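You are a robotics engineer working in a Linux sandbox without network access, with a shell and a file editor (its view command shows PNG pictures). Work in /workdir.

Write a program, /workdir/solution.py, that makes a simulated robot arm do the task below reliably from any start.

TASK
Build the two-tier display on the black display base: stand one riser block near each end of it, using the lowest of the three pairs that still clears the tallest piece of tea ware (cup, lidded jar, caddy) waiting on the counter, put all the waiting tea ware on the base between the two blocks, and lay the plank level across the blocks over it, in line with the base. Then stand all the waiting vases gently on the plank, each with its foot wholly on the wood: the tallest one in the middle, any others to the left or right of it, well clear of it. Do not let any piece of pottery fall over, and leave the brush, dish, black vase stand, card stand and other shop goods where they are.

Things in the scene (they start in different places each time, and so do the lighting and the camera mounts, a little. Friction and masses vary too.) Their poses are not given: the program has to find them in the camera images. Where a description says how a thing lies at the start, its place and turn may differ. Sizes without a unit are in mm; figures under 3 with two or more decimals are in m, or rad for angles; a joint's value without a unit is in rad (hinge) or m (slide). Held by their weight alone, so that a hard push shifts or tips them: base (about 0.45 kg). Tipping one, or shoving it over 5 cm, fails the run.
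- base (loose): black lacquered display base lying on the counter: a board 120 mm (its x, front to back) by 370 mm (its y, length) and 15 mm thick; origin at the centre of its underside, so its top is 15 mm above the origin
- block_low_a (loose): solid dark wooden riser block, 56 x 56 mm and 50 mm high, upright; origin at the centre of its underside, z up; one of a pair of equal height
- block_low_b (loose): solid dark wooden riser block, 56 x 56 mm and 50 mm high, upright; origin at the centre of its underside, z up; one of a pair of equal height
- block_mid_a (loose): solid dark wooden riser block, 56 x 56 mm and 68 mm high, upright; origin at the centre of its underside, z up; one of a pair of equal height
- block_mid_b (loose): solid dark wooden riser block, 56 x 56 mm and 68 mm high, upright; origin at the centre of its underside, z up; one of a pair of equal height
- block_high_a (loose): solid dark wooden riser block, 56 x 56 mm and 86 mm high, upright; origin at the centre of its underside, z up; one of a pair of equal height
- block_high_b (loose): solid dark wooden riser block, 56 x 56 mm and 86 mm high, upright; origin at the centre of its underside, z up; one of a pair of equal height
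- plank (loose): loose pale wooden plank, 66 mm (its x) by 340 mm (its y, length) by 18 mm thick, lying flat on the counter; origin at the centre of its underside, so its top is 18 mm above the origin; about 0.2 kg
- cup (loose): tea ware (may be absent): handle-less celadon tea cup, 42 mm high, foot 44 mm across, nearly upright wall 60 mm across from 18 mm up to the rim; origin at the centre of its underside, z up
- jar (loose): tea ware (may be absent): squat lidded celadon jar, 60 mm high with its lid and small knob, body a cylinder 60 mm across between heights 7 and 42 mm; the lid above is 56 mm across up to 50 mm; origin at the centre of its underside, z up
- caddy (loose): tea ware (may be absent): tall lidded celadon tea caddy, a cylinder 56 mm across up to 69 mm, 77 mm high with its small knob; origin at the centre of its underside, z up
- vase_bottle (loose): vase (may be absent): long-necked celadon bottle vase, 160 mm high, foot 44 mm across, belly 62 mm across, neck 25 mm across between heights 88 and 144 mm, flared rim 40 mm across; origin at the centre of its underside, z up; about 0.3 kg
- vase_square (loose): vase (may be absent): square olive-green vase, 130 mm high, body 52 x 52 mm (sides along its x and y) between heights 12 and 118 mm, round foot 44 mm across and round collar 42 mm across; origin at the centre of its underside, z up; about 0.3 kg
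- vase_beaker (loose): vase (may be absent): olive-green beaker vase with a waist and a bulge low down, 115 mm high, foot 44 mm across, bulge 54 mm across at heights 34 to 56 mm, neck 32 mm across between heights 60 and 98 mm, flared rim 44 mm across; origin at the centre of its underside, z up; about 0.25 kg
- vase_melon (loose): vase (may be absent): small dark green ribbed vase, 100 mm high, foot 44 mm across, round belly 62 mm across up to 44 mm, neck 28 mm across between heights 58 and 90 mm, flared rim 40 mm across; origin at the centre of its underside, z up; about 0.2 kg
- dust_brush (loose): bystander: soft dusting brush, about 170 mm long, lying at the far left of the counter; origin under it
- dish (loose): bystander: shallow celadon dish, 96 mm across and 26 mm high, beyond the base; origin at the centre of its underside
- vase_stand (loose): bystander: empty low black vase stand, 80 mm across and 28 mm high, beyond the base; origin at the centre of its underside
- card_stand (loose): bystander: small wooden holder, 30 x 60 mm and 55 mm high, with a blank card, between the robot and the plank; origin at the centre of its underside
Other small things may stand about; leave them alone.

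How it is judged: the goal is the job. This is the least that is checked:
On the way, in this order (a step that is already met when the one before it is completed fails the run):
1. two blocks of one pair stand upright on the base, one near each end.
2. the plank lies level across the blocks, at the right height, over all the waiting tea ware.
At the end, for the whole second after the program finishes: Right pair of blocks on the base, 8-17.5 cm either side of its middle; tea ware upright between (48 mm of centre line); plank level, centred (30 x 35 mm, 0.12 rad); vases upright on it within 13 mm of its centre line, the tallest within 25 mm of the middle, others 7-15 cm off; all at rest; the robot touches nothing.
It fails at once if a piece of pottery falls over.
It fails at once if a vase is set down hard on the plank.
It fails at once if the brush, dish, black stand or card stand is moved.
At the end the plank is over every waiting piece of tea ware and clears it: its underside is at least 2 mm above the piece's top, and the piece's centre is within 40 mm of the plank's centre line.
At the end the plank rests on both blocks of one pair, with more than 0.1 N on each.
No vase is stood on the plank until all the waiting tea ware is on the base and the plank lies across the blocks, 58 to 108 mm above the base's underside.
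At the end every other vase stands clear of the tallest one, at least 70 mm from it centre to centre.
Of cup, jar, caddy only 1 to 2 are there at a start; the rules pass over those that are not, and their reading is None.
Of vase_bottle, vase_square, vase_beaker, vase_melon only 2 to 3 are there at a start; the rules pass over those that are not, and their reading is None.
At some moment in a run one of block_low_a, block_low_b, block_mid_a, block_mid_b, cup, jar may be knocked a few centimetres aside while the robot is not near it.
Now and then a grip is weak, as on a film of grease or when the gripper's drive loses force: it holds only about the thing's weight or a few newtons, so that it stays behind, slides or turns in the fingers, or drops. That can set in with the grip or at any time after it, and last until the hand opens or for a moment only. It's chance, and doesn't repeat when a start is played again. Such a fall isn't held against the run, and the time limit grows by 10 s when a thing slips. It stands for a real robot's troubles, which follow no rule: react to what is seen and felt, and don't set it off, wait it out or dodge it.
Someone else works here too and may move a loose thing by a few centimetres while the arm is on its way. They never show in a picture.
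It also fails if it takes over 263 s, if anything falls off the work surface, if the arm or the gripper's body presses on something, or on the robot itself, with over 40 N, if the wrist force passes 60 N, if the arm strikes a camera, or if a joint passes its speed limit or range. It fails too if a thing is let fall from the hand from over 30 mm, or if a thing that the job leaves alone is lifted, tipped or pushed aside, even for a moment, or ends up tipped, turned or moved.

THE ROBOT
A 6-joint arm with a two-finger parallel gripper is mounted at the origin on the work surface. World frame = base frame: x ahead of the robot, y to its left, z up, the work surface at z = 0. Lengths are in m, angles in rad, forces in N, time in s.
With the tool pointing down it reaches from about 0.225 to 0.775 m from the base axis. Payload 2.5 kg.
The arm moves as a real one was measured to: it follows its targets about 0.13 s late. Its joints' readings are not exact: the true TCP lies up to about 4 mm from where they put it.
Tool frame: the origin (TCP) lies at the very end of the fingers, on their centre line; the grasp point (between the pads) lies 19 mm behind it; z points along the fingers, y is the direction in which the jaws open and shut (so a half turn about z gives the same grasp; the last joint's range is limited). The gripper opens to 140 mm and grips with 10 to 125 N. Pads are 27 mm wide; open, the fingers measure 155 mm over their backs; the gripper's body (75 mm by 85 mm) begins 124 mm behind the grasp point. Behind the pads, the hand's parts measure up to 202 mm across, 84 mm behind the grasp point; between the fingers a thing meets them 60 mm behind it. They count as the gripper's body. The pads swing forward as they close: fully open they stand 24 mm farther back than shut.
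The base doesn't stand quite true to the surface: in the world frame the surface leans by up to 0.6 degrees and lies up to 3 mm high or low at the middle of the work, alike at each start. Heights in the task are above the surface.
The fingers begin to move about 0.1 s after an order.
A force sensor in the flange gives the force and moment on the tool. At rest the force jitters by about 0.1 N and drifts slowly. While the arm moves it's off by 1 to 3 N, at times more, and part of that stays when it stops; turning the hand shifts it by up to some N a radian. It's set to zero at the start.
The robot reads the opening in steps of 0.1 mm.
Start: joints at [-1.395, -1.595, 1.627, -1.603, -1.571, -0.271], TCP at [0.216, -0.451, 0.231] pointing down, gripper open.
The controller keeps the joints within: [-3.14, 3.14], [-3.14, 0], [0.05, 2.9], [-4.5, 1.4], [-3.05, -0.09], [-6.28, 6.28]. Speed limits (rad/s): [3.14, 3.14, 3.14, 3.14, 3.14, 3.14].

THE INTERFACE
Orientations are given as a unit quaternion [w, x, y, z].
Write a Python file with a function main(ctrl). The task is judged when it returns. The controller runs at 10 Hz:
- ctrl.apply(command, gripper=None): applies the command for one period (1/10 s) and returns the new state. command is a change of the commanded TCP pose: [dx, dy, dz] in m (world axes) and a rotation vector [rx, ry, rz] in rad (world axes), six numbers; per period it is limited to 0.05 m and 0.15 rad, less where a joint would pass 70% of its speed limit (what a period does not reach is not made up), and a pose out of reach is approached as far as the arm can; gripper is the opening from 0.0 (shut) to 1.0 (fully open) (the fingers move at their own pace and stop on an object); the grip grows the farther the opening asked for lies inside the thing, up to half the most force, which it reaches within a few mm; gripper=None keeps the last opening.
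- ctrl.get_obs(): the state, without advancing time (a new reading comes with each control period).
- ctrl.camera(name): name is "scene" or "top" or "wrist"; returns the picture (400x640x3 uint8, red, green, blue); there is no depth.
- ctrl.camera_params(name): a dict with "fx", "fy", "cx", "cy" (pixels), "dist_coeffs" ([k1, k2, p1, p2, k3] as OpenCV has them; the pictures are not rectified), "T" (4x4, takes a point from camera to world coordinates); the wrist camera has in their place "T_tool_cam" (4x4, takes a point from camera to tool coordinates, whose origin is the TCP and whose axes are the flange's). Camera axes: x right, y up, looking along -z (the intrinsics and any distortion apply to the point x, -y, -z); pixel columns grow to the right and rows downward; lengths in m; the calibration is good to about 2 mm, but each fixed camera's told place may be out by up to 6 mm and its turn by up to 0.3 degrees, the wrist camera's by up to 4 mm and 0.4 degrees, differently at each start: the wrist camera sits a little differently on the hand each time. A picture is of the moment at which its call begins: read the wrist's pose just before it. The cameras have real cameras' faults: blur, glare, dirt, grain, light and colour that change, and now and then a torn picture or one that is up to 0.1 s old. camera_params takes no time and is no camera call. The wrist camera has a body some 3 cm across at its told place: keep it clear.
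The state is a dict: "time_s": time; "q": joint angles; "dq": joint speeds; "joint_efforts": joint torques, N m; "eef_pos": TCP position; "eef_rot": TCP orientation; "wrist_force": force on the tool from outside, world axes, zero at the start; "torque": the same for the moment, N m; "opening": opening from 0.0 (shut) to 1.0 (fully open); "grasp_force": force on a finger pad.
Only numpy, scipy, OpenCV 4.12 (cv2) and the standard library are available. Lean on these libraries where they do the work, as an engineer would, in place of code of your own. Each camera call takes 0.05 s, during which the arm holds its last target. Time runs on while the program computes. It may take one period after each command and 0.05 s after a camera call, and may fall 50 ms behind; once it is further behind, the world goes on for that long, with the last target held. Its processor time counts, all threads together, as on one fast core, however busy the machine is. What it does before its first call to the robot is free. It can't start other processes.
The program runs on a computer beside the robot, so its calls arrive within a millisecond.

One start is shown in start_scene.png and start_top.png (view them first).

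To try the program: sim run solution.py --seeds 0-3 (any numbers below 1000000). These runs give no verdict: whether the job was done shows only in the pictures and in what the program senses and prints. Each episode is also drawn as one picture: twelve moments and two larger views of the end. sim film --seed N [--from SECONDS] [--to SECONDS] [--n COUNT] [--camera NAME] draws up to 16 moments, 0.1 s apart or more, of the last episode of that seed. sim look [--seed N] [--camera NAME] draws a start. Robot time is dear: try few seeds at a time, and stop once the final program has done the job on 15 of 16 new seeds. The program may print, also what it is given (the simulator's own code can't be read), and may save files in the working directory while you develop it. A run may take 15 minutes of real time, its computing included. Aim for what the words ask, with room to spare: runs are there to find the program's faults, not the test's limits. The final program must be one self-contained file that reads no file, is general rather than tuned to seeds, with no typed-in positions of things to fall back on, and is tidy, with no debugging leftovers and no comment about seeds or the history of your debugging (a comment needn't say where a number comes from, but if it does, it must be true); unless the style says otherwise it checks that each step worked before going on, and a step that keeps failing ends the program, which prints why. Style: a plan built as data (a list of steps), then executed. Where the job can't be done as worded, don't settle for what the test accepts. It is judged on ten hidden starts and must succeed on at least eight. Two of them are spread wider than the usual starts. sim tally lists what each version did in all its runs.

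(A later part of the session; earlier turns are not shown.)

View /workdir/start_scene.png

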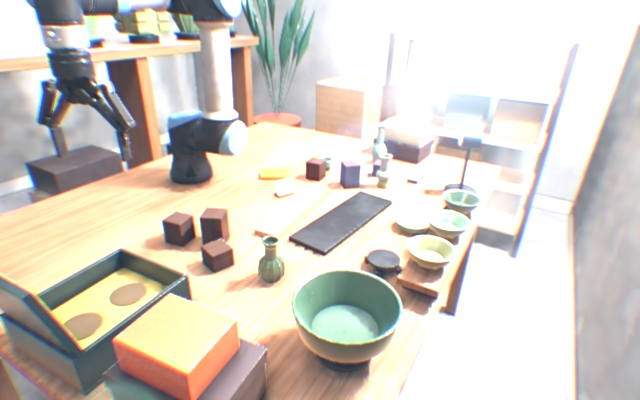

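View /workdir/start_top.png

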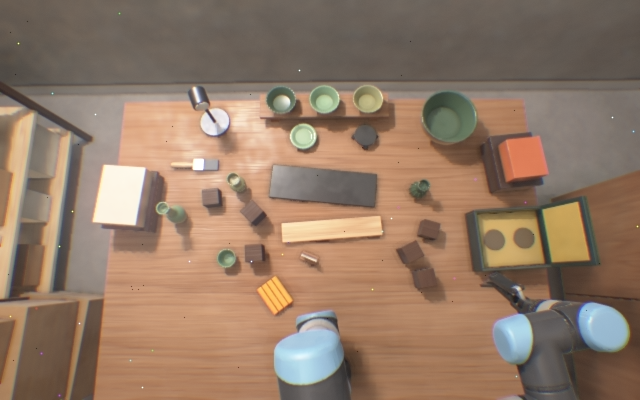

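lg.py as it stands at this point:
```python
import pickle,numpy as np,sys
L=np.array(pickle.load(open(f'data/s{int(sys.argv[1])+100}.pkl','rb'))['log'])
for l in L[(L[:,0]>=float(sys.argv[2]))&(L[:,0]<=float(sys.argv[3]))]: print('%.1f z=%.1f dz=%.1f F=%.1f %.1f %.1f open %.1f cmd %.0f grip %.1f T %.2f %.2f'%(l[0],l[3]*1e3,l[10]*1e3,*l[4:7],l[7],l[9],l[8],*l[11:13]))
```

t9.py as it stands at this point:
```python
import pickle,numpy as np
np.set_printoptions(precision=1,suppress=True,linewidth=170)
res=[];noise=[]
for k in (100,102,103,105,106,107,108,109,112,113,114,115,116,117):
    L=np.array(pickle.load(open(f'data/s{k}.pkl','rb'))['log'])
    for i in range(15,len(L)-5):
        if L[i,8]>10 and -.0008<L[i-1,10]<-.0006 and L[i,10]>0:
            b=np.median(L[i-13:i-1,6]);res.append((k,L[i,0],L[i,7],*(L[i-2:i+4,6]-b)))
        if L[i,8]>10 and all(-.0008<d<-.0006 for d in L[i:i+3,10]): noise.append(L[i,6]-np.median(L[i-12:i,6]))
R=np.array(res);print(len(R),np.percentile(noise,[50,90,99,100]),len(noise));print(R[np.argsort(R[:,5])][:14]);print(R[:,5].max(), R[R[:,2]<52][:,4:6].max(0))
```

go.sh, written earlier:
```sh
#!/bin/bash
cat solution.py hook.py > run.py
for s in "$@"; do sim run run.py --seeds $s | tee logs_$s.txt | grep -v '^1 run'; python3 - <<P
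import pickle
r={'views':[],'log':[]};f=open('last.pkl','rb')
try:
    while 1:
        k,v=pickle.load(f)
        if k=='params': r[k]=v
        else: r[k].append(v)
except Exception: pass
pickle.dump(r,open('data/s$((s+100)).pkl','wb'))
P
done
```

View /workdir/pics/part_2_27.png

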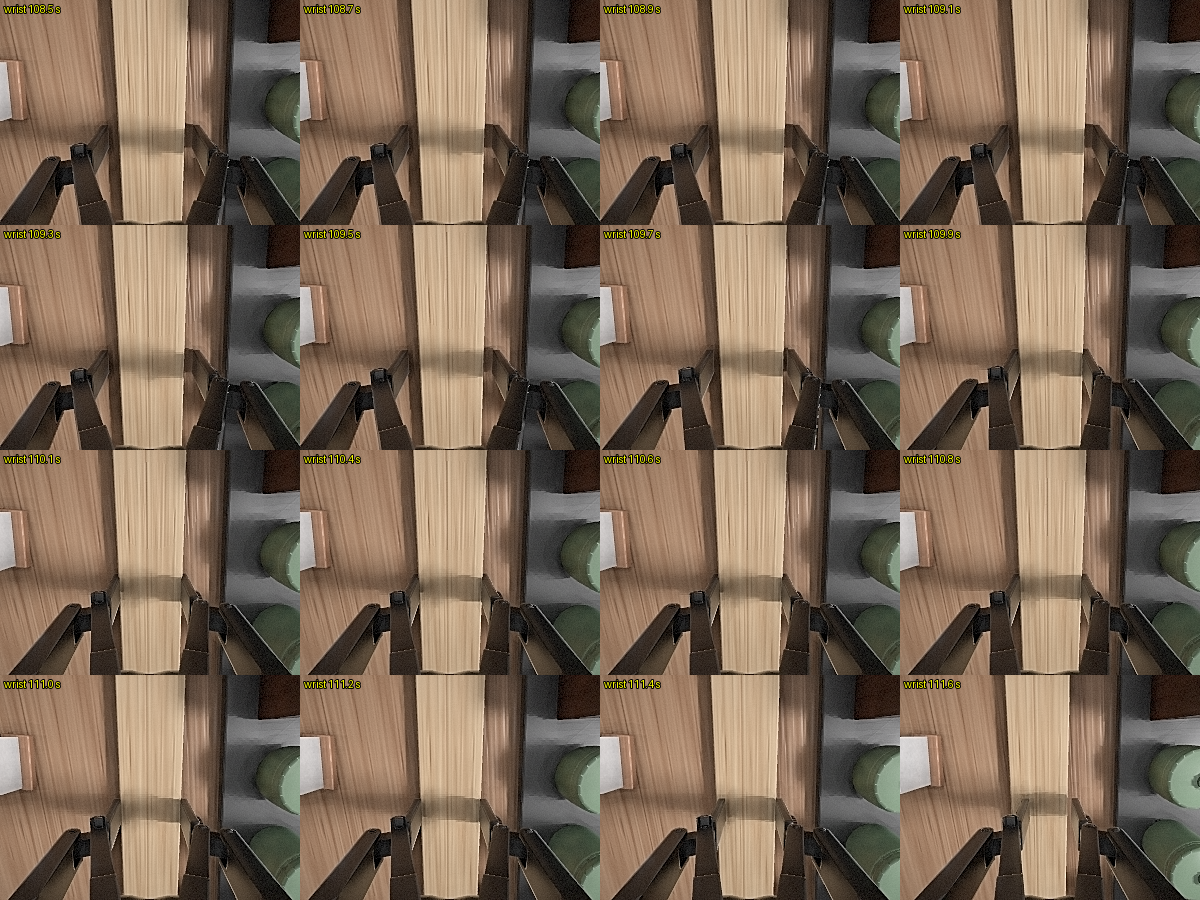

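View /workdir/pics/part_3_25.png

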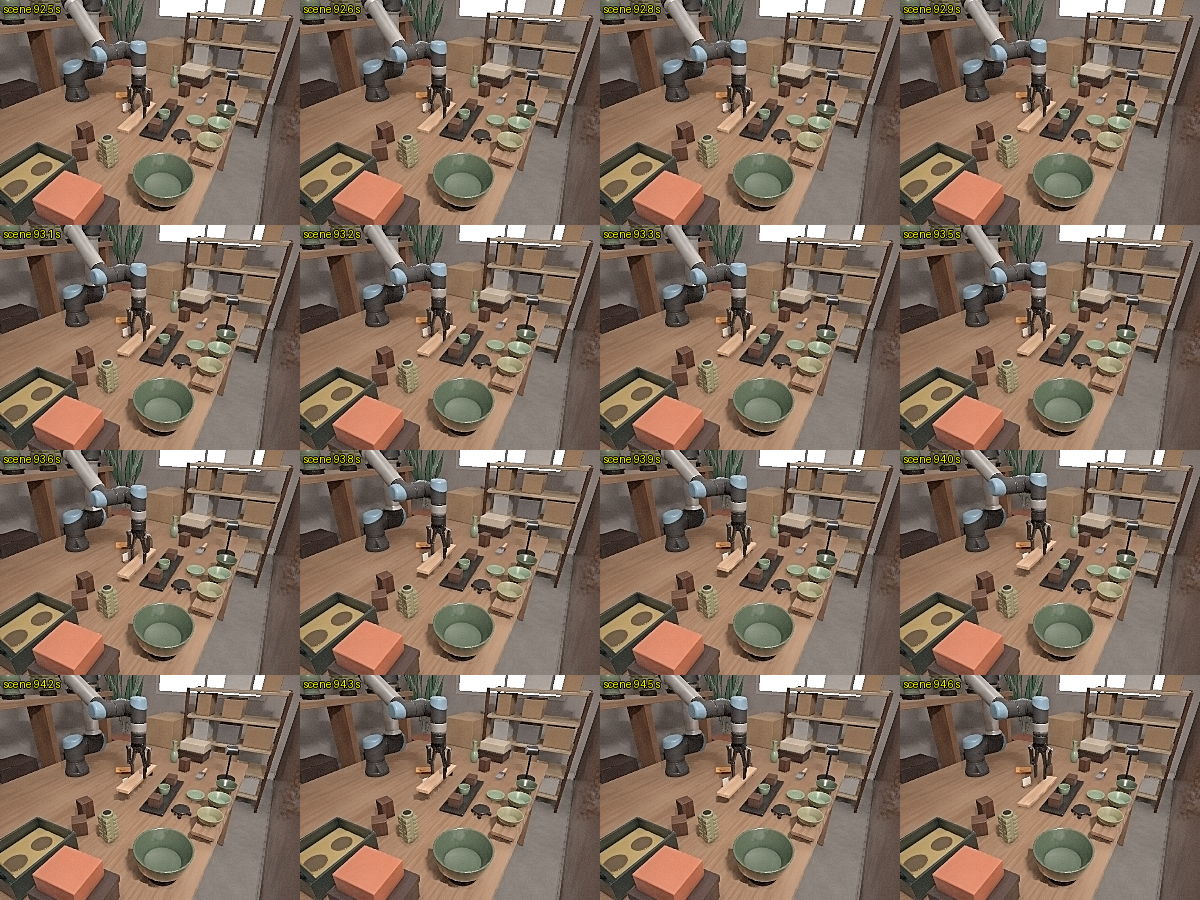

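```bash
cd /workdir && ./go.sh 25 27 | grep -v aim; python3 lg.py 25 90 97
```

```text
seed 25: ran (138.28 s, 9.68 s of it while the program computed)
  peaks (forces smoothed over 0.04 s; joint_speed as a share of its limit): {'wrist_N': 19.37, 'joint_speed': 0.47}
  printed:
           inspect block_high 0.54 [ 0.392 -0.316] -> ('block_high', '0.47 0.06', array([ 0.392, -0.317]))
    found: vase_bottle, cup, vase_square
     27.7 s: block_low to -124 mm along the base
     46.2 s: block_low to +124 mm along the base
     64.3 s: cup to +0 mm along the base
     81.9 s: plank to +0 mm along the base
           touch 89.4 limit 3 at +10.6 tips 4.6
     98.8 s: vase_bottle to +0 mm along the plank
           ended [-1.  -0.1]
    117.0 s: vase_square to -108 mm along the plank
           ended [   1.  -111.3]
    the display is built
seed 25 drawn, picture: /workdir/pics/film_52_25.png
seed 27: ran (178.01 s, 11.01 s of it while the program computed)
  peaks (forces smoothed over 0.04 s; joint_speed as a share of its limit): {'wrist_N': 20.03, 'joint_speed': 0.54}; upsets: ['block_low_a was moved 32 mm at 12.4 s']
  printed:
    found: caddy, jar, vase_bottle, vase_beaker, vase_melon
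     18.1 s: block_high to -124 mm along the base
     41.5 s: block_high to +124 mm along the base
           grip 44 open 55.1
     60.9 s: caddy to -42 mm along the base
     80.9 s: jar to +42 mm along the base
    101.2 s: plank to +0 mm along the base
           touch 108.8 limit 3 at +10.0 tips 4.0
    118.2 s: vase_bottle to +0 mm along the plank
           ended [-0.9  0.4]
    136.4 s: vase_beaker to -108 mm along the plank
           ended [  -2.  -106.4]
    156.2 s: vase_melon to +108 mm along the plank
           see 176.2 vase_bottle ('0.46', array([-1.4, -6.5]), '0.01', 0.119)
           see 176.2 vase_melon ('0.45', array([-0.9, -4.9]), '-3.14', 0.119)
           ended [ -0.8 103. ]
    the display is built
seed 27 drawn, picture: /workdir/pics/film_53_27.png
90.1 z=0.8 dz=0.0 F=0.5 0.0 -0.0 open 83.7 cmd 77 grip 0.0 T -0.00 0.02
90.2 z=0.9 dz=0.0 F=0.2 0.1 -0.3 open 77.4 cmd 71 grip 0.0 T -0.00 0.02
90.3 z=0.9 dz=0.0 F=0.4 0.4 -0.0 open 71.1 cmd 65 grip 0.0 T 0.00 0.02
90.4 z=1.1 dz=0.0 F=-0.8 0.9 4.0 open 65.3 cmd 59 grip 14.1 T 0.02 0.32
90.5 z=1.6 dz=0.0 F=-2.1 1.2 13.6 open 63.0 cmd 52 grip 62.1 T 0.32 1.27
90.6 z=1.6 dz=0.0 F=-2.0 1.2 13.7 open 63.0 cmd 46 grip 62.1 T 0.30 1.26
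90.7 z=1.6 dz=0.0 F=-1.8 1.1 13.8 open 63.0 cmd 46 grip 62.1 T 0.29 1.26
90.8 z=1.7 dz=0.9 F=0.6 0.3 7.5 open 63.0 cmd 46 grip 62.0 T 0.09 0.34
90.9 z=1.9 dz=2.6 F=0.3 0.6 -2.6 open 62.9 cmd 46 grip 63.3 T 0.01 0.05
91.0 z=3.9 dz=3.5 F=1.7 1.5 -1.8 open 62.9 cmd 46 grip 63.3 T -0.02 0.02
91.1 z=6.9 dz=3.5 F=0.9 0.9 -1.6 open 62.9 cmd 46 grip 63.3 T 0.00 -0.00
91.2 z=10.2 dz=2.6 F=-0.6 0.2 -1.9 open 62.9 cmd 46 grip 63.3 T -0.00 -0.01
91.3 z=12.9 dz=0.9 F=-0.1 1.6 -2.6 open 62.9 cmd 46 grip 63.3 T -0.02 0.00
91.4 z=14.2 dz=0.0 F=0.1 1.3 -2.2 open 62.9 cmd 46 grip 63.3 T -0.02 -0.02
91.5 z=14.7 dz=0.0 F=0.0 1.4 -2.0 open 62.9 cmd 46 grip 63.3 T -0.03 -0.02
91.7 z=15.1 dz=3.6 F=0.2 1.2 -2.6 open 62.9 cmd 46 grip 63.3 T -0.02 -0.00
91.8 z=18.4 dz=9.9 F=0.7 0.9 -2.8 open 62.9 cmd 46 grip 63.3 T -0.01 0.02
91.9 z=26.6 dz=14.4 F=1.1 0.3 -2.0 open 62.9 cmd 46 grip 63.3 T -0.01 0.01
92.0 z=39.3 dz=16.0 F=1.6 0.6 -2.3 open 62.9 cmd 46 grip 63.3 T 0.02 -0.01
92.1 z=54.2 dz=14.4 F=-0.4 -0.4 -2.6 open 62.9 cmd 46 grip 63.3 T 0.01 -0.02
92.2 z=68.4 dz=9.9 F=1.3 -1.6 -1.9 open 62.9 cmd 46 grip 63.3 T 0.01 0.01
92.3 z=79.0 dz=3.6 F=1.2 0.2 -1.0 open 62.9 cmd 46 grip 63.3 T -0.00 0.00
92.4 z=84.4 dz=0.0 F=0.4 0.5 -1.7 open 62.9 cmd 46 grip 63.3 T -0.00 -0.00
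92.5 z=86.0 dz=0.0 F=0.5 0.9 -2.1 open 62.9 cmd 46 grip 63.3 T -0.00 0.00
92.6 z=86.4 dz=0.0 F=-0.1 0.7 -2.2 open 62.9 cmd 46 grip 63.3 T -0.01 -0.00
92.7 z=86.4 dz=0.0 F=0.0 1.2 -2.1 open 62.9 cmd 46 grip 63.3 T -0.02 -0.01
92.8 z=86.4 dz=-0.0 F=-0.5 -0.0 -2.1 open 62.9 cmd 46 grip 63.3 T -0.02 0.06
92.9 z=86.4 dz=-0.1 F=-0.4 0.7 -1.8 open 62.9 cmd 46 grip 63.3 T -0.04 0.16
93.0 z=86.6 dz=-0.1 F=-2.0 -1.0 -2.8 open 62.9 cmd 46 grip 63.3 T -0.01 0.15
93.1 z=86.6 dz=-0.1 F=0.6 0.1 -1.1 open 62.9 cmd 46 grip 63.3 T -0.03 0.11
93.2 z=86.6 dz=-0.1 F=-1.0 2.2 -0.7 open 62.9 cmd 46 grip 63.3 T -0.01 0.03
93.3 z=86.5 dz=-0.1 F=0.7 0.8 -0.5 open 62.9 cmd 46 grip 63.3 T -0.02 -0.01
93.4 z=86.3 dz=-0.1 F=0.6 1.0 -2.0 open 62.9 cmd 46 grip 63.3 T 0.01 -0.10
93.5 z=86.1 dz=-0.1 F=0.7 0.7 -2.0 open 62.9 cmd 46 grip 63.3 T 0.02 -0.16
93.6 z=85.8 dz=-0.0 F=-0.6 0.2 -2.4 open 62.9 cmd 46 grip 63.3 T 0.05 -0.21
93.7 z=85.8 dz=0.0 F=1.3 0.4 -1.2 open 62.9 cmd 46 grip 63.3 T 0.05 -0.15
93.8 z=85.7 dz=0.0 F=1.0 0.7 -1.5 open 62.9 cmd 46 grip 63.3 T 0.03 -0.03
93.9 z=85.7 dz=0.0 F=0.1 0.8 -1.7 open 62.9 cmd 46 grip 63.3 T 0.01 -0.02
94.3 z=85.8 dz=-0.0 F=0.1 0.9 -1.6 open 62.9 cmd 46 grip 63.3 T -0.01 -0.02
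94.4 z=85.6 dz=-1.5 F=0.1 0.6 -1.0 open 62.9 cmd 46 grip 63.3 T 0.01 -0.02
94.5 z=84.4 dz=-3.0 F=0.5 0.6 -1.4 open 62.9 cmd 46 grip 63.3 T -0.01 0.01
94.6 z=82.1 dz=-1.5 F=0.1 0.6 -1.3 open 62.9 cmd 46 grip 63.3 T -0.01 -0.02
94.7 z=80.4 dz=0.0 F=-0.1 1.0 -0.5 open 62.9 cmd 46 grip 63.3 T -0.00 -0.03
94.8 z=79.9 dz=0.0 F=-0.0 0.6 -0.9 open 62.9 cmd 46 grip 63.3 T -0.02 -0.04
94.9 z=79.5 dz=-2.5 F=-0.4 0.9 -1.0 open 62.9 cmd 46 grip 63.3 T -0.00 -0.03
95.0 z=77.8 dz=-2.5 F=-0.5 1.0 -1.0 open 62.9 cmd 46 grip 63.3 T 0.00 -0.04
95.1 z=75.5 dz=-2.5 F=0.7 0.8 -1.2 open 62.9 cmd 46 grip 63.3 T 0.01 -0.01
95.2 z=73.0 dz=-1.5 F=-0.1 1.0 -0.6 open 62.9 cmd 46 grip 63.3 T -0.01 -0.04
95.3 z=71.5 dz=0.0 F=-0.4 0.8 -0.9 open 62.9 cmd 46 grip 63.3 T 0.00 -0.03
95.4 z=70.9 dz=0.0 F=-0.0 0.3 -0.9 open 62.9 cmd 46 grip 63.3 T 0.01 -0.04
95.5 z=70.7 dz=-0.7 F=0.0 1.0 -0.8 open 62.9 cmd 46 grip 63.3 T -0.01 -0.02
95.6 z=70.2 dz=-0.7 F=-0.1 0.6 -0.8 open 62.9 cmd 46 grip 63.3 T 0.00 -0.03
95.7 z=69.5 dz=-0.7 F=0.6 0.5 -1.4 open 62.9 cmd 46 grip 63.3 T -0.02 0.01
95.8 z=68.9 dz=-0.7 F=0.6 0.9 -1.4 open 62.9 cmd 46 grip 63.3 T -0.02 -0.00
95.9 z=68.2 dz=-0.7 F=0.5 1.1 -2.0 open 62.9 cmd 46 grip 63.3 T -0.02 -0.00
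96.0 z=67.8 dz=-0.7 F=-1.6 1.2 6.1 open 62.9 cmd 46 grip 63.9 T 0.07 0.66
96.1 z=67.8 dz=1.2 F=-2.0 1.1 7.2 open 62.9 cmd 46 grip 64.1 T 0.09 0.93
96.2 z=67.9 dz=0.0 F=0.5 0.7 -0.4 open 62.9 cmd 46 grip 63.5 T -0.01 -0.15
96.3 z=67.9 dz=0.0 F=0.2 0.5 -0.9 open 62.9 cmd 68 grip 63.4 T -0.01 -0.12
96.4 z=68.0 dz=0.0 F=0.4 1.0 0.4 open 67.7 cmd 72 grip 0.0 T -0.01 -0.01
96.5 z=68.0 dz=0.0 F=0.2 1.0 0.6 open 72.5 cmd 77 grip 0.0 T -0.00 0.01
96.6 z=68.0 dz=0.0 F=0.2 1.0 0.6 open 77.2 cmd 82 grip 0.0 T -0.02 -0.02
96.7 z=68.0 dz=0.0 F=0.1 1.2 0.4 open 82.0 cmd 82 grip 0.0 T -0.02 -0.00
96.8 z=68.0 dz=0.0 F=-0.0 1.0 0.5 open 82.0 cmd 82 grip 0.0 T -0.01 -0.01
96.9 z=68.2 dz=2.1 F=0.5 1.0 0.3 open 82.0 cmd 82 grip 0.0 T -0.02 0.00
97.0 z=70.1 dz=5.8 F=1.3 1.0 -0.3 open 82.0 cmd 82 grip 0.0 T -0.01 0.01
```

```bash
cd /workdir && sim run solution.py --seeds 28-31
```

```text
seed 28: ran (56.53 s, 3.02 s of it while the program computed)
  peaks (forces smoothed over 0.04 s; joint_speed as a share of its limit): {'wrist_N': 1.73, 'joint_speed': 0.4}; upsets: ['block_mid_b knocked at 29.0 s']
  printed:
      the base is not to be seen
      the base is not to be seen
      the base is not to be seen
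    stopped: the survey keeps failing
seed 29: ran (170.03 s, 11.18 s of it while the program computed)
  peaks (forces smoothed over 0.04 s; joint_speed as a share of its limit): {'wrist_N': 14.62, 'joint_speed': 0.51}; upsets: ['block_mid_a knocked at 22.1 s']
  printed:
    found: caddy, jar, vase_bottle, vase_square
     30.4 s: block_high to -124 mm along the base
     51.0 s: block_high to +124 mm along the base
     71.8 s: caddy to -42 mm along the base
     92.4 s: jar to +42 mm along the base
    113.5 s: plank to +0 mm along the base
    131.0 s: vase_bottle to +0 mm along the plank
    148.3 s: vase_square to +108 mm along the plank
    the display is built
seed 30: ran (165.75 s, 10.5 s of it while the program computed)
  peaks (forces smoothed over 0.04 s; joint_speed as a share of its limit): {'wrist_N': 15.74, 'joint_speed': 0.49}
  printed:
    found: caddy, vase_bottle, vase_melon, cup
     29.3 s: block_high to -124 mm along the base
     46.5 s: block_high to +124 mm along the base
     66.5 s: caddy to -42 mm along the base
     87.3 s: cup to +42 mm along the base
    107.5 s: plank to +0 mm along the base
    126.4 s: vase_bottle to +0 mm along the plank
    144.3 s: vase_melon to +108 mm along the plank
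    the display is built
seed 31: ran (87.29 s, 16.29 s of it while the program computed)
  peaks (forces smoothed over 0.04 s; joint_speed as a share of its limit): {'wrist_N': 1.72, 'joint_speed': 0.41}; upsets: ['block_low_a was moved 18 mm at 25.2 s', 'cup knocked at 34.4 s']
  printed:
      the things seen do not add up: {'base': 1, 'plank': 1, 'block_mid': 4, 'cup': 1, 'block_low': 1, 'vase_melon': 1, 'vase_bottle': 1}
      the things seen do not add up: {'base': 1, 'plank': 1, 'block_mid': 2, 'block_low': 1, 'cup': 1, 'block_high': 2, 'vase_melon': 1, 'vase_bottle': 1}
      the things seen do not add up: {'base': 1, 'plank': 1, 'block_mid': 2, 'block_low': 1, 'block_high': 2, 'cup': 1, 'vase_bottle': 1, 'vase_melon': 1}
    stopped: the survey keeps failing
seed 28 drawn, picture: /workdir/pics/film_57_28.png
seed 29 drawn, picture: /workdir/pics/film_57_29.png
seed 30 drawn, picture: /workdir/pics/film_57_30.png
seed 31 drawn, picture: /workdir/pics/film_57_31.png
4 run
```

```bash
cd /workdir && cat t3.py; cat show.py; cat > hook_s.py <<'EOF'

def execute_none(self, plan): pass
Builder.execute = execute_none
EOF
sed 's/cat solution.py hook.py/cat solution.py hook.py hook_s.py/' go.sh > gos.sh; chmod +x gos.sh; ./gos.sh 28 31; ls data
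```

View /workdir/pics/film_57_31.png

```text
from dev import *
for k in map(int,sys.argv[1:]):
    rig,vs=load(k);vs=vs[:13 if k in (101,104,107,111) else 14];t=time.time()
    th,db=read_scene(rig,vs);print('seed',k,'time %.1f'%(time.time()-t),rig.errors*1e3)
    try: check_stock(th,True)
    except Failure as e: print('  !!!',e)
    print('  blocks',' '.join('%s%.2f%s'%(c.kind[6:],c.score,'?(%.2f %.2f)'%tuple(c.xy)*(c in db)) for c in th if c.kind in BLOCKS))
    for c in th:
        if c.kind in POTTERY: print('  ',c.kind,c.xy,'%.2f'%c.score,'?'*(c in db),'shade %.2f'%inner_shade(c,vs) if c.kind in TEA_WARE else '')
    pickle.dump((rig.errors,th),open(f'data/r{k}.res','wb'))
    ims=[draw(v,th) for v in vs[:9]]
    cv2.imwrite(f'o{k}.png',np.vstack([np.hstack(ims[i:i+3]) for i in (0,3,6)]))
import pickle,cv2,numpy as np,sys
r=pickle.load(open(f'data/s{int(sys.argv[1])+100}.pkl','rb'))
t0,t1=float(sys.argv[2]),float(sys.argv[3])
v=[]
for o,i in r['views']:
    if t0<=o['time_s']<=t1:
        i=cv2.resize(i[...,::-1],(400,250),interpolation=cv2.INTER_AREA) if len(sys.argv)<5 else i[...,::-1].copy()
        cv2.putText(i,'%.1f'%o['time_s'],(5,15),0,.5,(0,255,255),1);v.append(i)
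n=5 if len(sys.argv)<5 else 3
v+=[v[0]*0]*(-len(v)%n)
cv2.imwrite('m1.png',np.vstack([np.hstack(v[i:i+n]) for i in range(0,len(v),n)]))
seed 28: ran (81.18 s, 12.48 s of it while the program computed)
  peaks (forces smoothed over 0.04 s; joint_speed as a share of its limit): {'wrist_N': 1.73, 'joint_speed': 0.4}; upsets: ['block_mid_b knocked at 29.0 s']
  printed:
      the base is not to be seen
           inspect block_high 0.33 [ 0.387 -0.192] -> ('block_high', '0.28 0.04', array([ 0.387, -0.191]))
           inspect block_low 0.33 [ 0.538 -0.259] -> ('block_low', '0.26 0.13', array([ 0.537, -0.26 ]))
      the things seen do not add up: {'base': 1, 'plank': 1, 'caddy': 1, 'jar': 1, 'vase_bottle': 1, 'block_low': 1, 'block_high': 1, 'block_mid': 2, 'vase_melon': 1}
           inspect block_high 0.34 [ 0.387 -0.19 ] -> ('block_high', '0.29 0.05', array([ 0.388, -0.191]))
           inspect block_low 0.36 [ 0.538 -0.258] -> ('block_low', '0.29 0.16', array([ 0.537, -0.259]))
           inspect jar 0.28 [ 0.423 -0.552] -> ('jar', '0.23 0.07', array([ 0.423, -0.566]))
      the things seen do not add up: {'base': 1, 'plank': 1, 'caddy': 1, 'vase_bottle': 1, 'jar': 1, 'block_low': 1, 'block_high': 1, 'vase_melon': 1, 'block_mid': 2}
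    stopped: the survey keeps failing
seed 28 drawn, picture: /workdir/pics/film_58_28.png
seed 31: ran (82.73 s, 16.43 s of it while the program computed)
  peaks (forces smoothed over 0.04 s; joint_speed as a share of its limit): {'wrist_N': 1.73, 'joint_speed': 0.4}; upsets: ['block_low_a was moved 18 mm at 24.9 s', 'cup knocked at 34.4 s']
  printed:
           inspect block_mid 0.42 [ 0.484 -0.395] -> ('block_mid', '0.39 0.02', array([ 0.482, -0.395]))
           inspect block_mid 0.49 [ 0.356 -0.355] -> ('block_mid', '0.39 0.04', array([ 0.354, -0.353]))
      the things seen do not add up: {'base': 1, 'plank': 1, 'block_mid': 4, 'cup': 1, 'block_low': 1, 'vase_melon': 1, 'vase_bottle': 1}
           inspect block_high 0.51 [ 0.357 -0.354] -> ('block_high', '0.44 0.06', array([ 0.356, -0.354]))
      the things seen do not add up: {'base': 1, 'plank': 1, 'block_mid': 2, 'block_low': 1, 'cup': 1, 'block_high': 2, 'vase_bottle': 1, 'vase_melon': 1}
      the things seen do not add up: {'base': 1, 'plank': 1, 'block_mid': 2, 'block_high': 2, 'block_low': 1, 'cup': 1, 'vase_bottle': 1, 'vase_melon': 1}
    stopped: the survey keeps failing
seed 31 drawn, picture: /workdir/pics/film_59_31.png
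r0.res
r1.res
r10.res
r100.res
r101.res
r102.res
r103.res
r104.res
r105.res
r107.res
r108.res
r11.res
r111.res
r112.res
r113.res
r114.res
r115.res
r116.res
r117.res
r2.res
r3.res
r4.res
r5.res
r6.res
r7.res
r8.res
r9.res
s00.pkl
s01.pkl
s02.pkl
s03.pkl
s04.pkl
s05.pkl
s06.pkl
s07.pkl
s08.pkl
s09.pkl
s10.pkl
s100.pkl
s101.pkl
s102.pkl
s103.pkl
s104.pkl
s105.pkl
s106.pkl
s107.pkl
s108.pkl
s109.pkl
s11.pkl
s111.pkl
s112.pkl
s113.pkl
s114.pkl
s115.pkl
s116.pkl
s117.pkl
s125.pkl
s127.pkl
s128.pkl
s131.pkl
```

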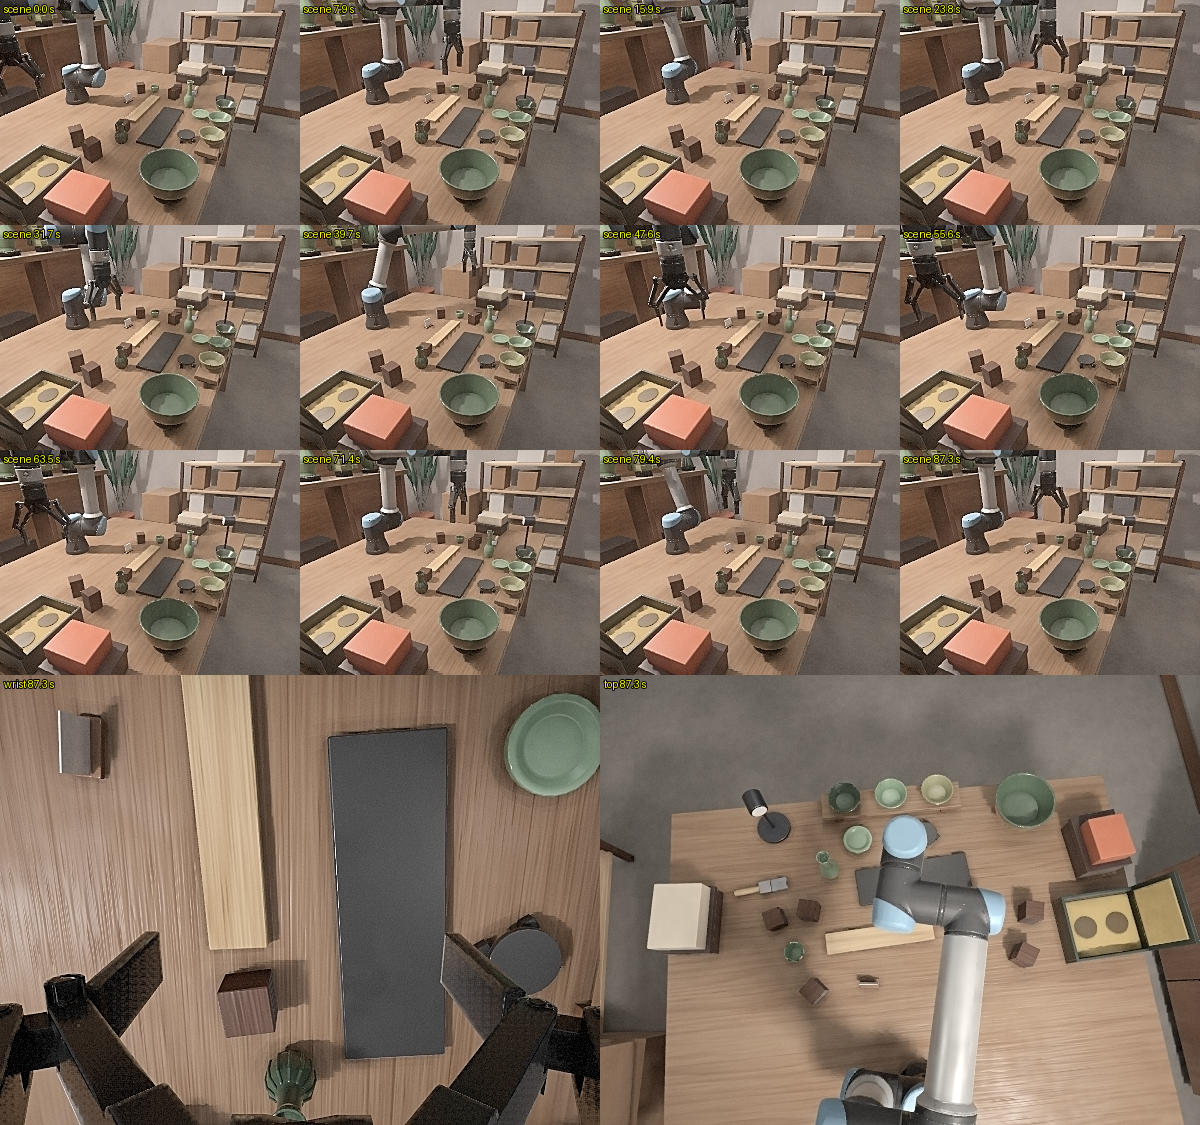

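```bash
cd /workdir && cat dev.py; python3 show.py 28 0 20; cp m1.png m4.png; python3 show.py 31 0 28
```

View /workdir/m4.png

View /workdir/m1.png

```text
import pickle,time,sys
from solution import *
np.set_printoptions(precision=3,suppress=True,linewidth=160)
cv2.setNumThreads(1)
def toolT(o):
    T=np.eye(4);T[:3,:3]=Rotation.from_quat(o['eef_rot'],scalar_first=True).as_matrix();T[:3,3]=o['eef_pos'];return T
def load(k):
    r=pickle.load(open(f'data/s{k:02d}.pkl','rb'));rig=Rig(r['params']['wrist'])
    vs=[]
    for o,i in r['views']:
        v=View(rig,i,toolT(o),o['opening']*.14);v.pic=cv2.remap(i,*rig.maps,1)[...,::-1].copy();vs.append(v)
    return rig,vs
def draw(v,things,s=1):
    im=cv2.resize(v.pic,None,fx=s,fy=s,interpolation=cv2.INTER_CUBIC)
    for t in things:
        for m in matches(t,[v],things,3):
            for p,f in zip(v.project(t.placed(m.local)),m.fit):
                cv2.circle(im,tuple(int(a) for a in np.round(((p+.5)*s-.5)*8)),8,(255,0,0) if f>.3 else (0,0,255),-1,shift=3)
        p=v.project(np.array([*t.xy,t.top]))*s
        if abs(p).max()<3000: cv2.putText(im,t.kind.split('_')[-1],(int(p[0])-15,int(p[1])),0,.4,(0,255,255),1)
    return im
```

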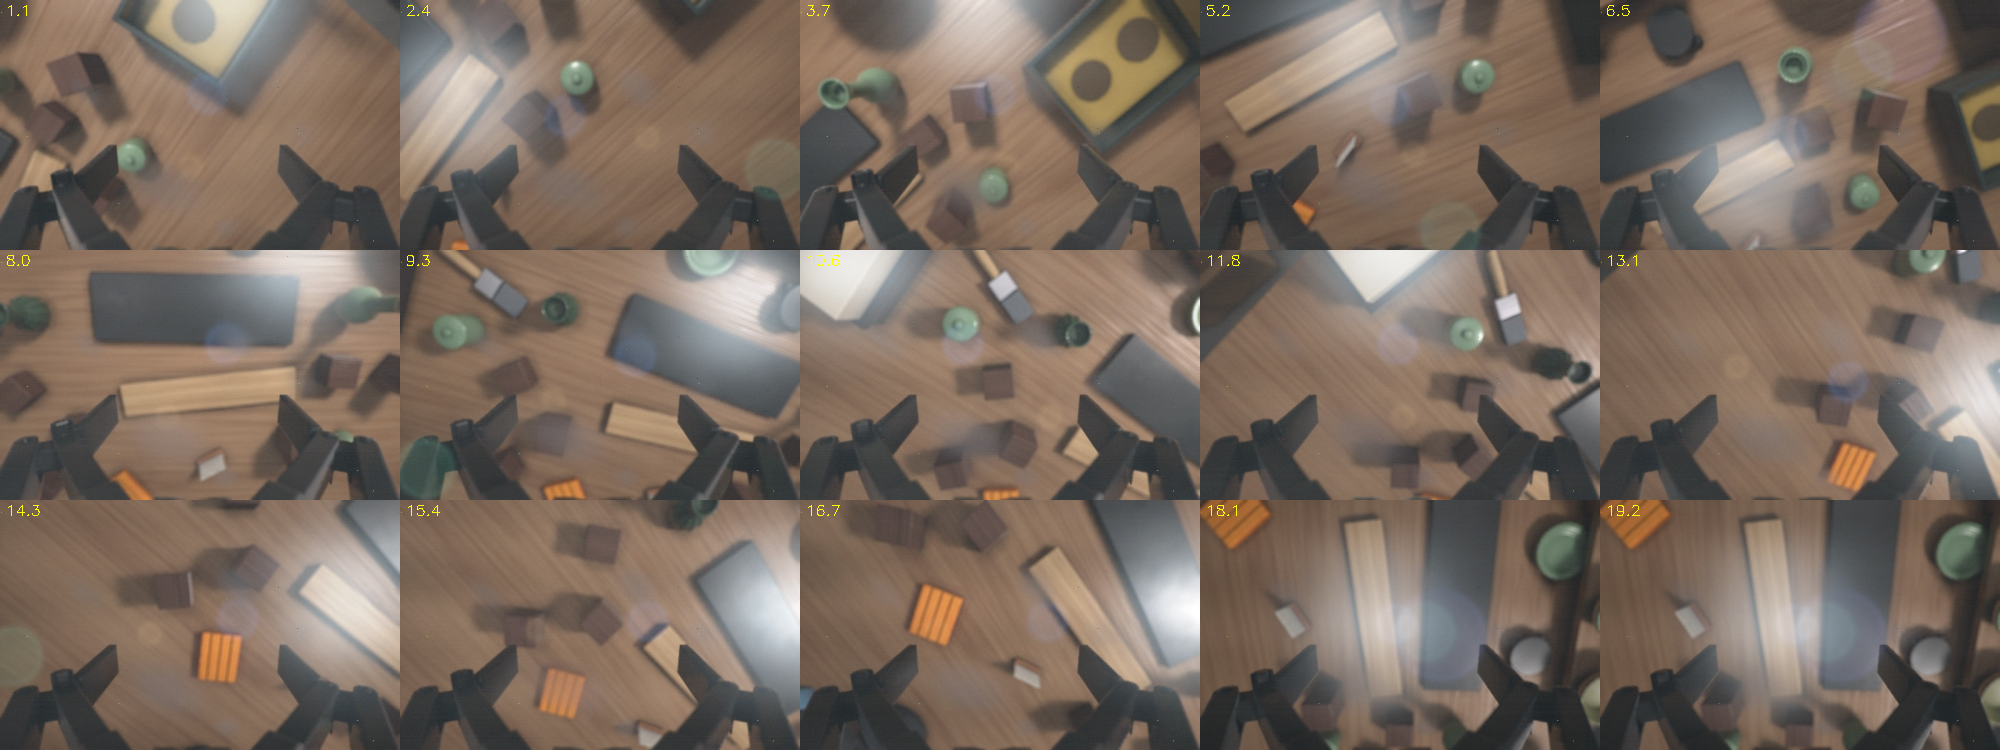

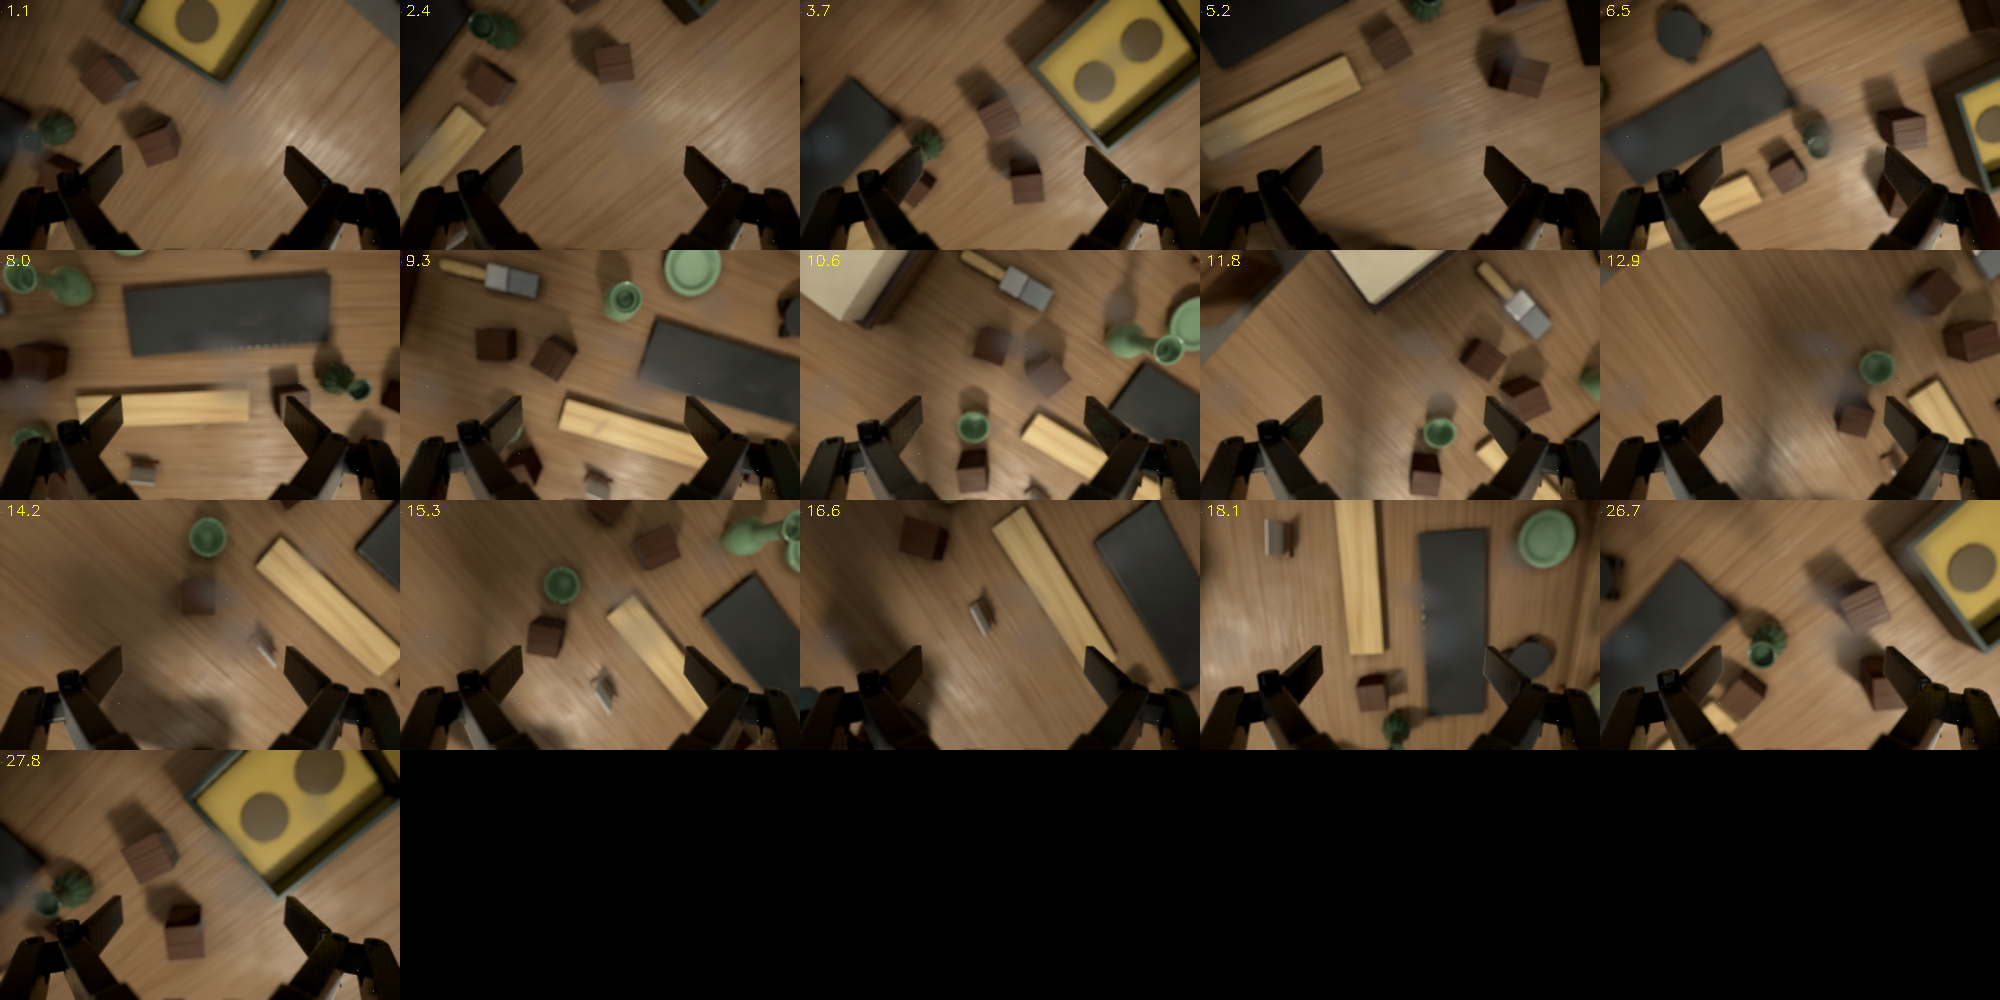

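```bash
cd /workdir && cat > t9.py <<'EOF'
from dev import *
for k in map(int,sys.argv[1:]):
    rig,vs=load(k);vs=vs[:14]
    print('seed',k,'grain',np.array([v.grain for v in vs])*1e3)
    things=[]
    for kind in ('base','plank'):
        for c in candidates(kind,0,vs,*WORK_AREA,4):
            pts=c.placed(np.c_[0.7*c.shape.half*circle(12),np.full(12,c.shape.face)])
            col=np.median(np.vstack(tints_at(pts,vs)),axis=0)
            print(kind,c.xy,has_its_colour(c,vs,[]),col,'%.2f'%refine(c,vs,[]).score)
        f=sorted((refine(c,vs,[]) for c in candidates(kind,0,vs,*WORK_AREA,4) if has_its_colour(c,vs,[])),key=lambda t:-t.score)
        things.append(f[0])
    calibrate(rig,vs,things);print(rig.errors*1e3,[round(refine(t,vs,things).score,2) for t in things])
    for kind in BLOCKS:
        for c in candidates(kind,0,vs,*WORK_AREA,14):
            pts=c.placed(np.c_[0.7*c.shape.half*circle(12),np.full(12,c.shape.face)])
            tt=tints_at(pts,vs)
            if not tt: continue
            col=np.median(np.vstack(tt),axis=0)
            ok=has_its_colour(c,vs,things);refine(c,vs,things)
            if c.score>.22: print('  ',kind,c.xy,ok,col,'%.2f'%c.score,stands_free(c,vs,things))
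EOF
python3 t9.py 128 131
```

```text
seed 128 grain [ 8.867  8.362 10.843  9.054 11.261  9.398  9.214  8.825  8.699  8.021  7.723  8.05   8.553  9.414]
base [0.65  0.014] True [-0.086  0.34  -0.277] 0.29
base [ 0.522 -0.026] False [ 0.321  0.042 -0.03 ] 0.27
base [ 0.522 -0.002] False [ 0.315  0.032 -0.009] 0.22
base [ 0.65  -0.034] True [-0.039  0.342 -0.278] 0.16
plank [ 0.494 -0.014] True [ 0.371  0.032 -0.009] 0.40
plank [0.678 0.03 ] False [-0.053  0.335 -0.269] 0.19
plank [0.302 0.054] True [ 0.005 -0.053  0.028] 0.16
plank [0.622 0.034] False [-0.091  0.346 -0.274] 0.17
[-0.544  2.956  1.055  2.778 -4.928  0.464 -0.968  7.16   2.058] [np.float64(0.32), np.float64(0.53)]
   block_low [0.495 0.353] True [-0.239  0.002 -0.147] 0.47 True
   block_low [ 0.377 -0.295] False [0.137 0.535 0.023] 0.30 True
   block_low [0.55  0.461] False [0.103 0.511 0.02 ] 0.24 True
   block_low [ 0.372 -0.669] False [ 0.029 -0.043  0.52 ] 0.24 False
   block_low [ 0.365 -0.533] False [ 0.108 -0.002  0.36 ] 0.26 True
   block_low [ 0.538 -0.259] True [-0.161  0.    -0.129] 0.33 True
   block_low [0.642 0.306] False [-0.39   0.445 -0.111] 0.23 True
   block_low [0.414 0.246] True [-0.177  0.041 -0.191] 0.28 True
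   block_low [0.292 0.329] True [-0.266  0.04  -0.187] 0.29 True
   block_mid [0.295 0.325] True [-0.271  0.037 -0.195] 0.42 True
   block_mid [0.548 0.464] False [0.122 0.522 0.027] 0.28 True
   block_mid [0.413 0.249] True [-0.162  0.044 -0.203] 0.36 True
   block_mid [0.252 0.172] False [ 0.102 -0.467  0.715] 0.25 False
   block_mid [ 0.381 -0.659] False [ 0.014 -0.046  0.525] 0.24 False
   block_mid [ 0.53 -0.37] True [-0.192 -0.054 -0.146] 0.23 True
   block_mid [0.275 0.189] False [ 0.132 -0.45   0.695] 0.22 True
   block_mid [ 0.374 -0.533] False [ 0.109 -0.012  0.407] 0.23 True
   block_high [ 0.528 -0.376] True [-0.196 -0.054 -0.144] 0.45 True
   block_high [0.276 0.194] False [ 0.118 -0.449  0.674] 0.23 True
   block_high [0.3   0.323] True [-0.262  0.036 -0.188] 0.24 True
   block_high [ 0.389 -0.649] False [ 0.031 -0.044  0.52 ] 0.23 True
   block_high [ 0.387 -0.192] True [ 0.049  0.171 -0.246] 0.31 True
   block_high [0.261 0.183] False [ 0.09  -0.456  0.694] 0.25 True
seed 131 grain [12.675 11.601 13.459 12.164 13.398 14.208 14.224 12.265 11.872 10.63  10.452 12.289 12.087 11.688]
base [ 0.638 -0.046] True [-0.378  0.423 -0.464] 0.55
base [0.674 0.206] False [ 0.14  -0.02   0.029] 0.29
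base [0.678 0.086] True [-0.214  0.381 -0.189] 0.28
base [ 0.386 -0.678] False [0.122 0.128 0.293] 0.30
plank [0.462 0.078] True [0.566 0.126 0.042] 0.53
plank [ 0.662 -0.03 ] False [-0.369  0.441 -0.466] 0.30
plank [0.462 0.034] True [0.553 0.122 0.064] 0.37
plank [ 0.666 -0.062] False [-0.376  0.438 -0.465] 0.23
[ -1.586  -2.078   2.893   3.491   1.791  -3.439  -2.406  -9.898 -11.531] [np.float64(0.63), np.float64(0.6)]
   block_low [0.544 0.405] False [-0.664 -0.26  -0.036] 0.55 True
   block_low [ 0.479 -0.17 ] True [-0.391 -0.122 -0.118] 0.52 True
   block_low [0.395 0.349] False [-0.38   0.936  0.081] 0.36 True
   block_low [0.689 0.218] False [-0.016  0.781  0.019] 0.27 True
   block_low [0.306 0.289] True [-0.463 -0.14  -0.139] 0.39 True
   block_low [ 0.479 -0.525] False [0.246 0.121 0.512] 0.29 True
   block_low [ 0.356 -0.356] True [-0.398 -0.156 -0.117] 0.40 True
   block_low [ 0.474 -0.407] True [-0.117  0.014 -0.263] 0.26 True
   block_low [ 0.48  -0.393] True [-0.247 -0.09  -0.223] 0.26 True
   block_low [0.565 0.288] True [-0.42  -0.204 -0.071] 0.23 True
   block_low [ 0.49  -0.393] True [-0.458 -0.179 -0.117] 0.24 True
   block_mid [0.559 0.295] True [-0.435 -0.197 -0.08 ] 0.54 True
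   block_mid [0.312 0.292] True [-0.458 -0.14  -0.121] 0.53 True
   block_mid [ 0.356 -0.355] True [-0.374 -0.157 -0.113] 0.50 True
   block_mid [ 0.482 -0.395] True [-0.182 -0.074 -0.238] 0.42 True
   block_mid [0.543 0.408] False [-0.656 -0.225 -0.022] 0.34 True
   block_mid [0.395 0.346] False [-0.301  0.876  0.016] 0.30 True
   block_mid [ 0.482 -0.525] False [0.259 0.116 0.515] 0.33 True
   block_mid [0.685 0.221] False [-0.001  0.764  0.018] 0.22 True
   block_mid [ 0.356 -0.533] False [-0.492  0.103  0.576] 0.30 True
   block_mid [ 0.547 -0.513] False [-0.588 -0.06   0.08 ] 0.35 True
   block_mid [ 0.375 -0.531] False [0.19  0.112 0.513] 0.24 True
   block_high [ 0.357 -0.355] True [-0.376 -0.146 -0.108] 0.45 True
   block_high [ 0.483 -0.4  ] True [-0.187 -0.069 -0.222] 0.40 True
   block_high [ 0.44  -0.637] False [-0.226  0.091  0.035] 0.24 False
   block_high [0.317 0.289] True [-0.449 -0.136 -0.105] 0.29 True
   block_high [ 0.49 -0.52] False [0.208 0.124 0.505] 0.30 True
   block_high [0.559 0.297] True [-0.431 -0.192 -0.076] 0.33 True
   block_high [ 0.761 -0.126] False [-0.48   0.434 -0.431] 0.24 True
   block_high [0.4   0.345] False [-0.309  0.883  0.014] 0.23 True
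   block_high [0.768 0.133] False [ 0.202  0.742 -0.105] 0.25 True
```

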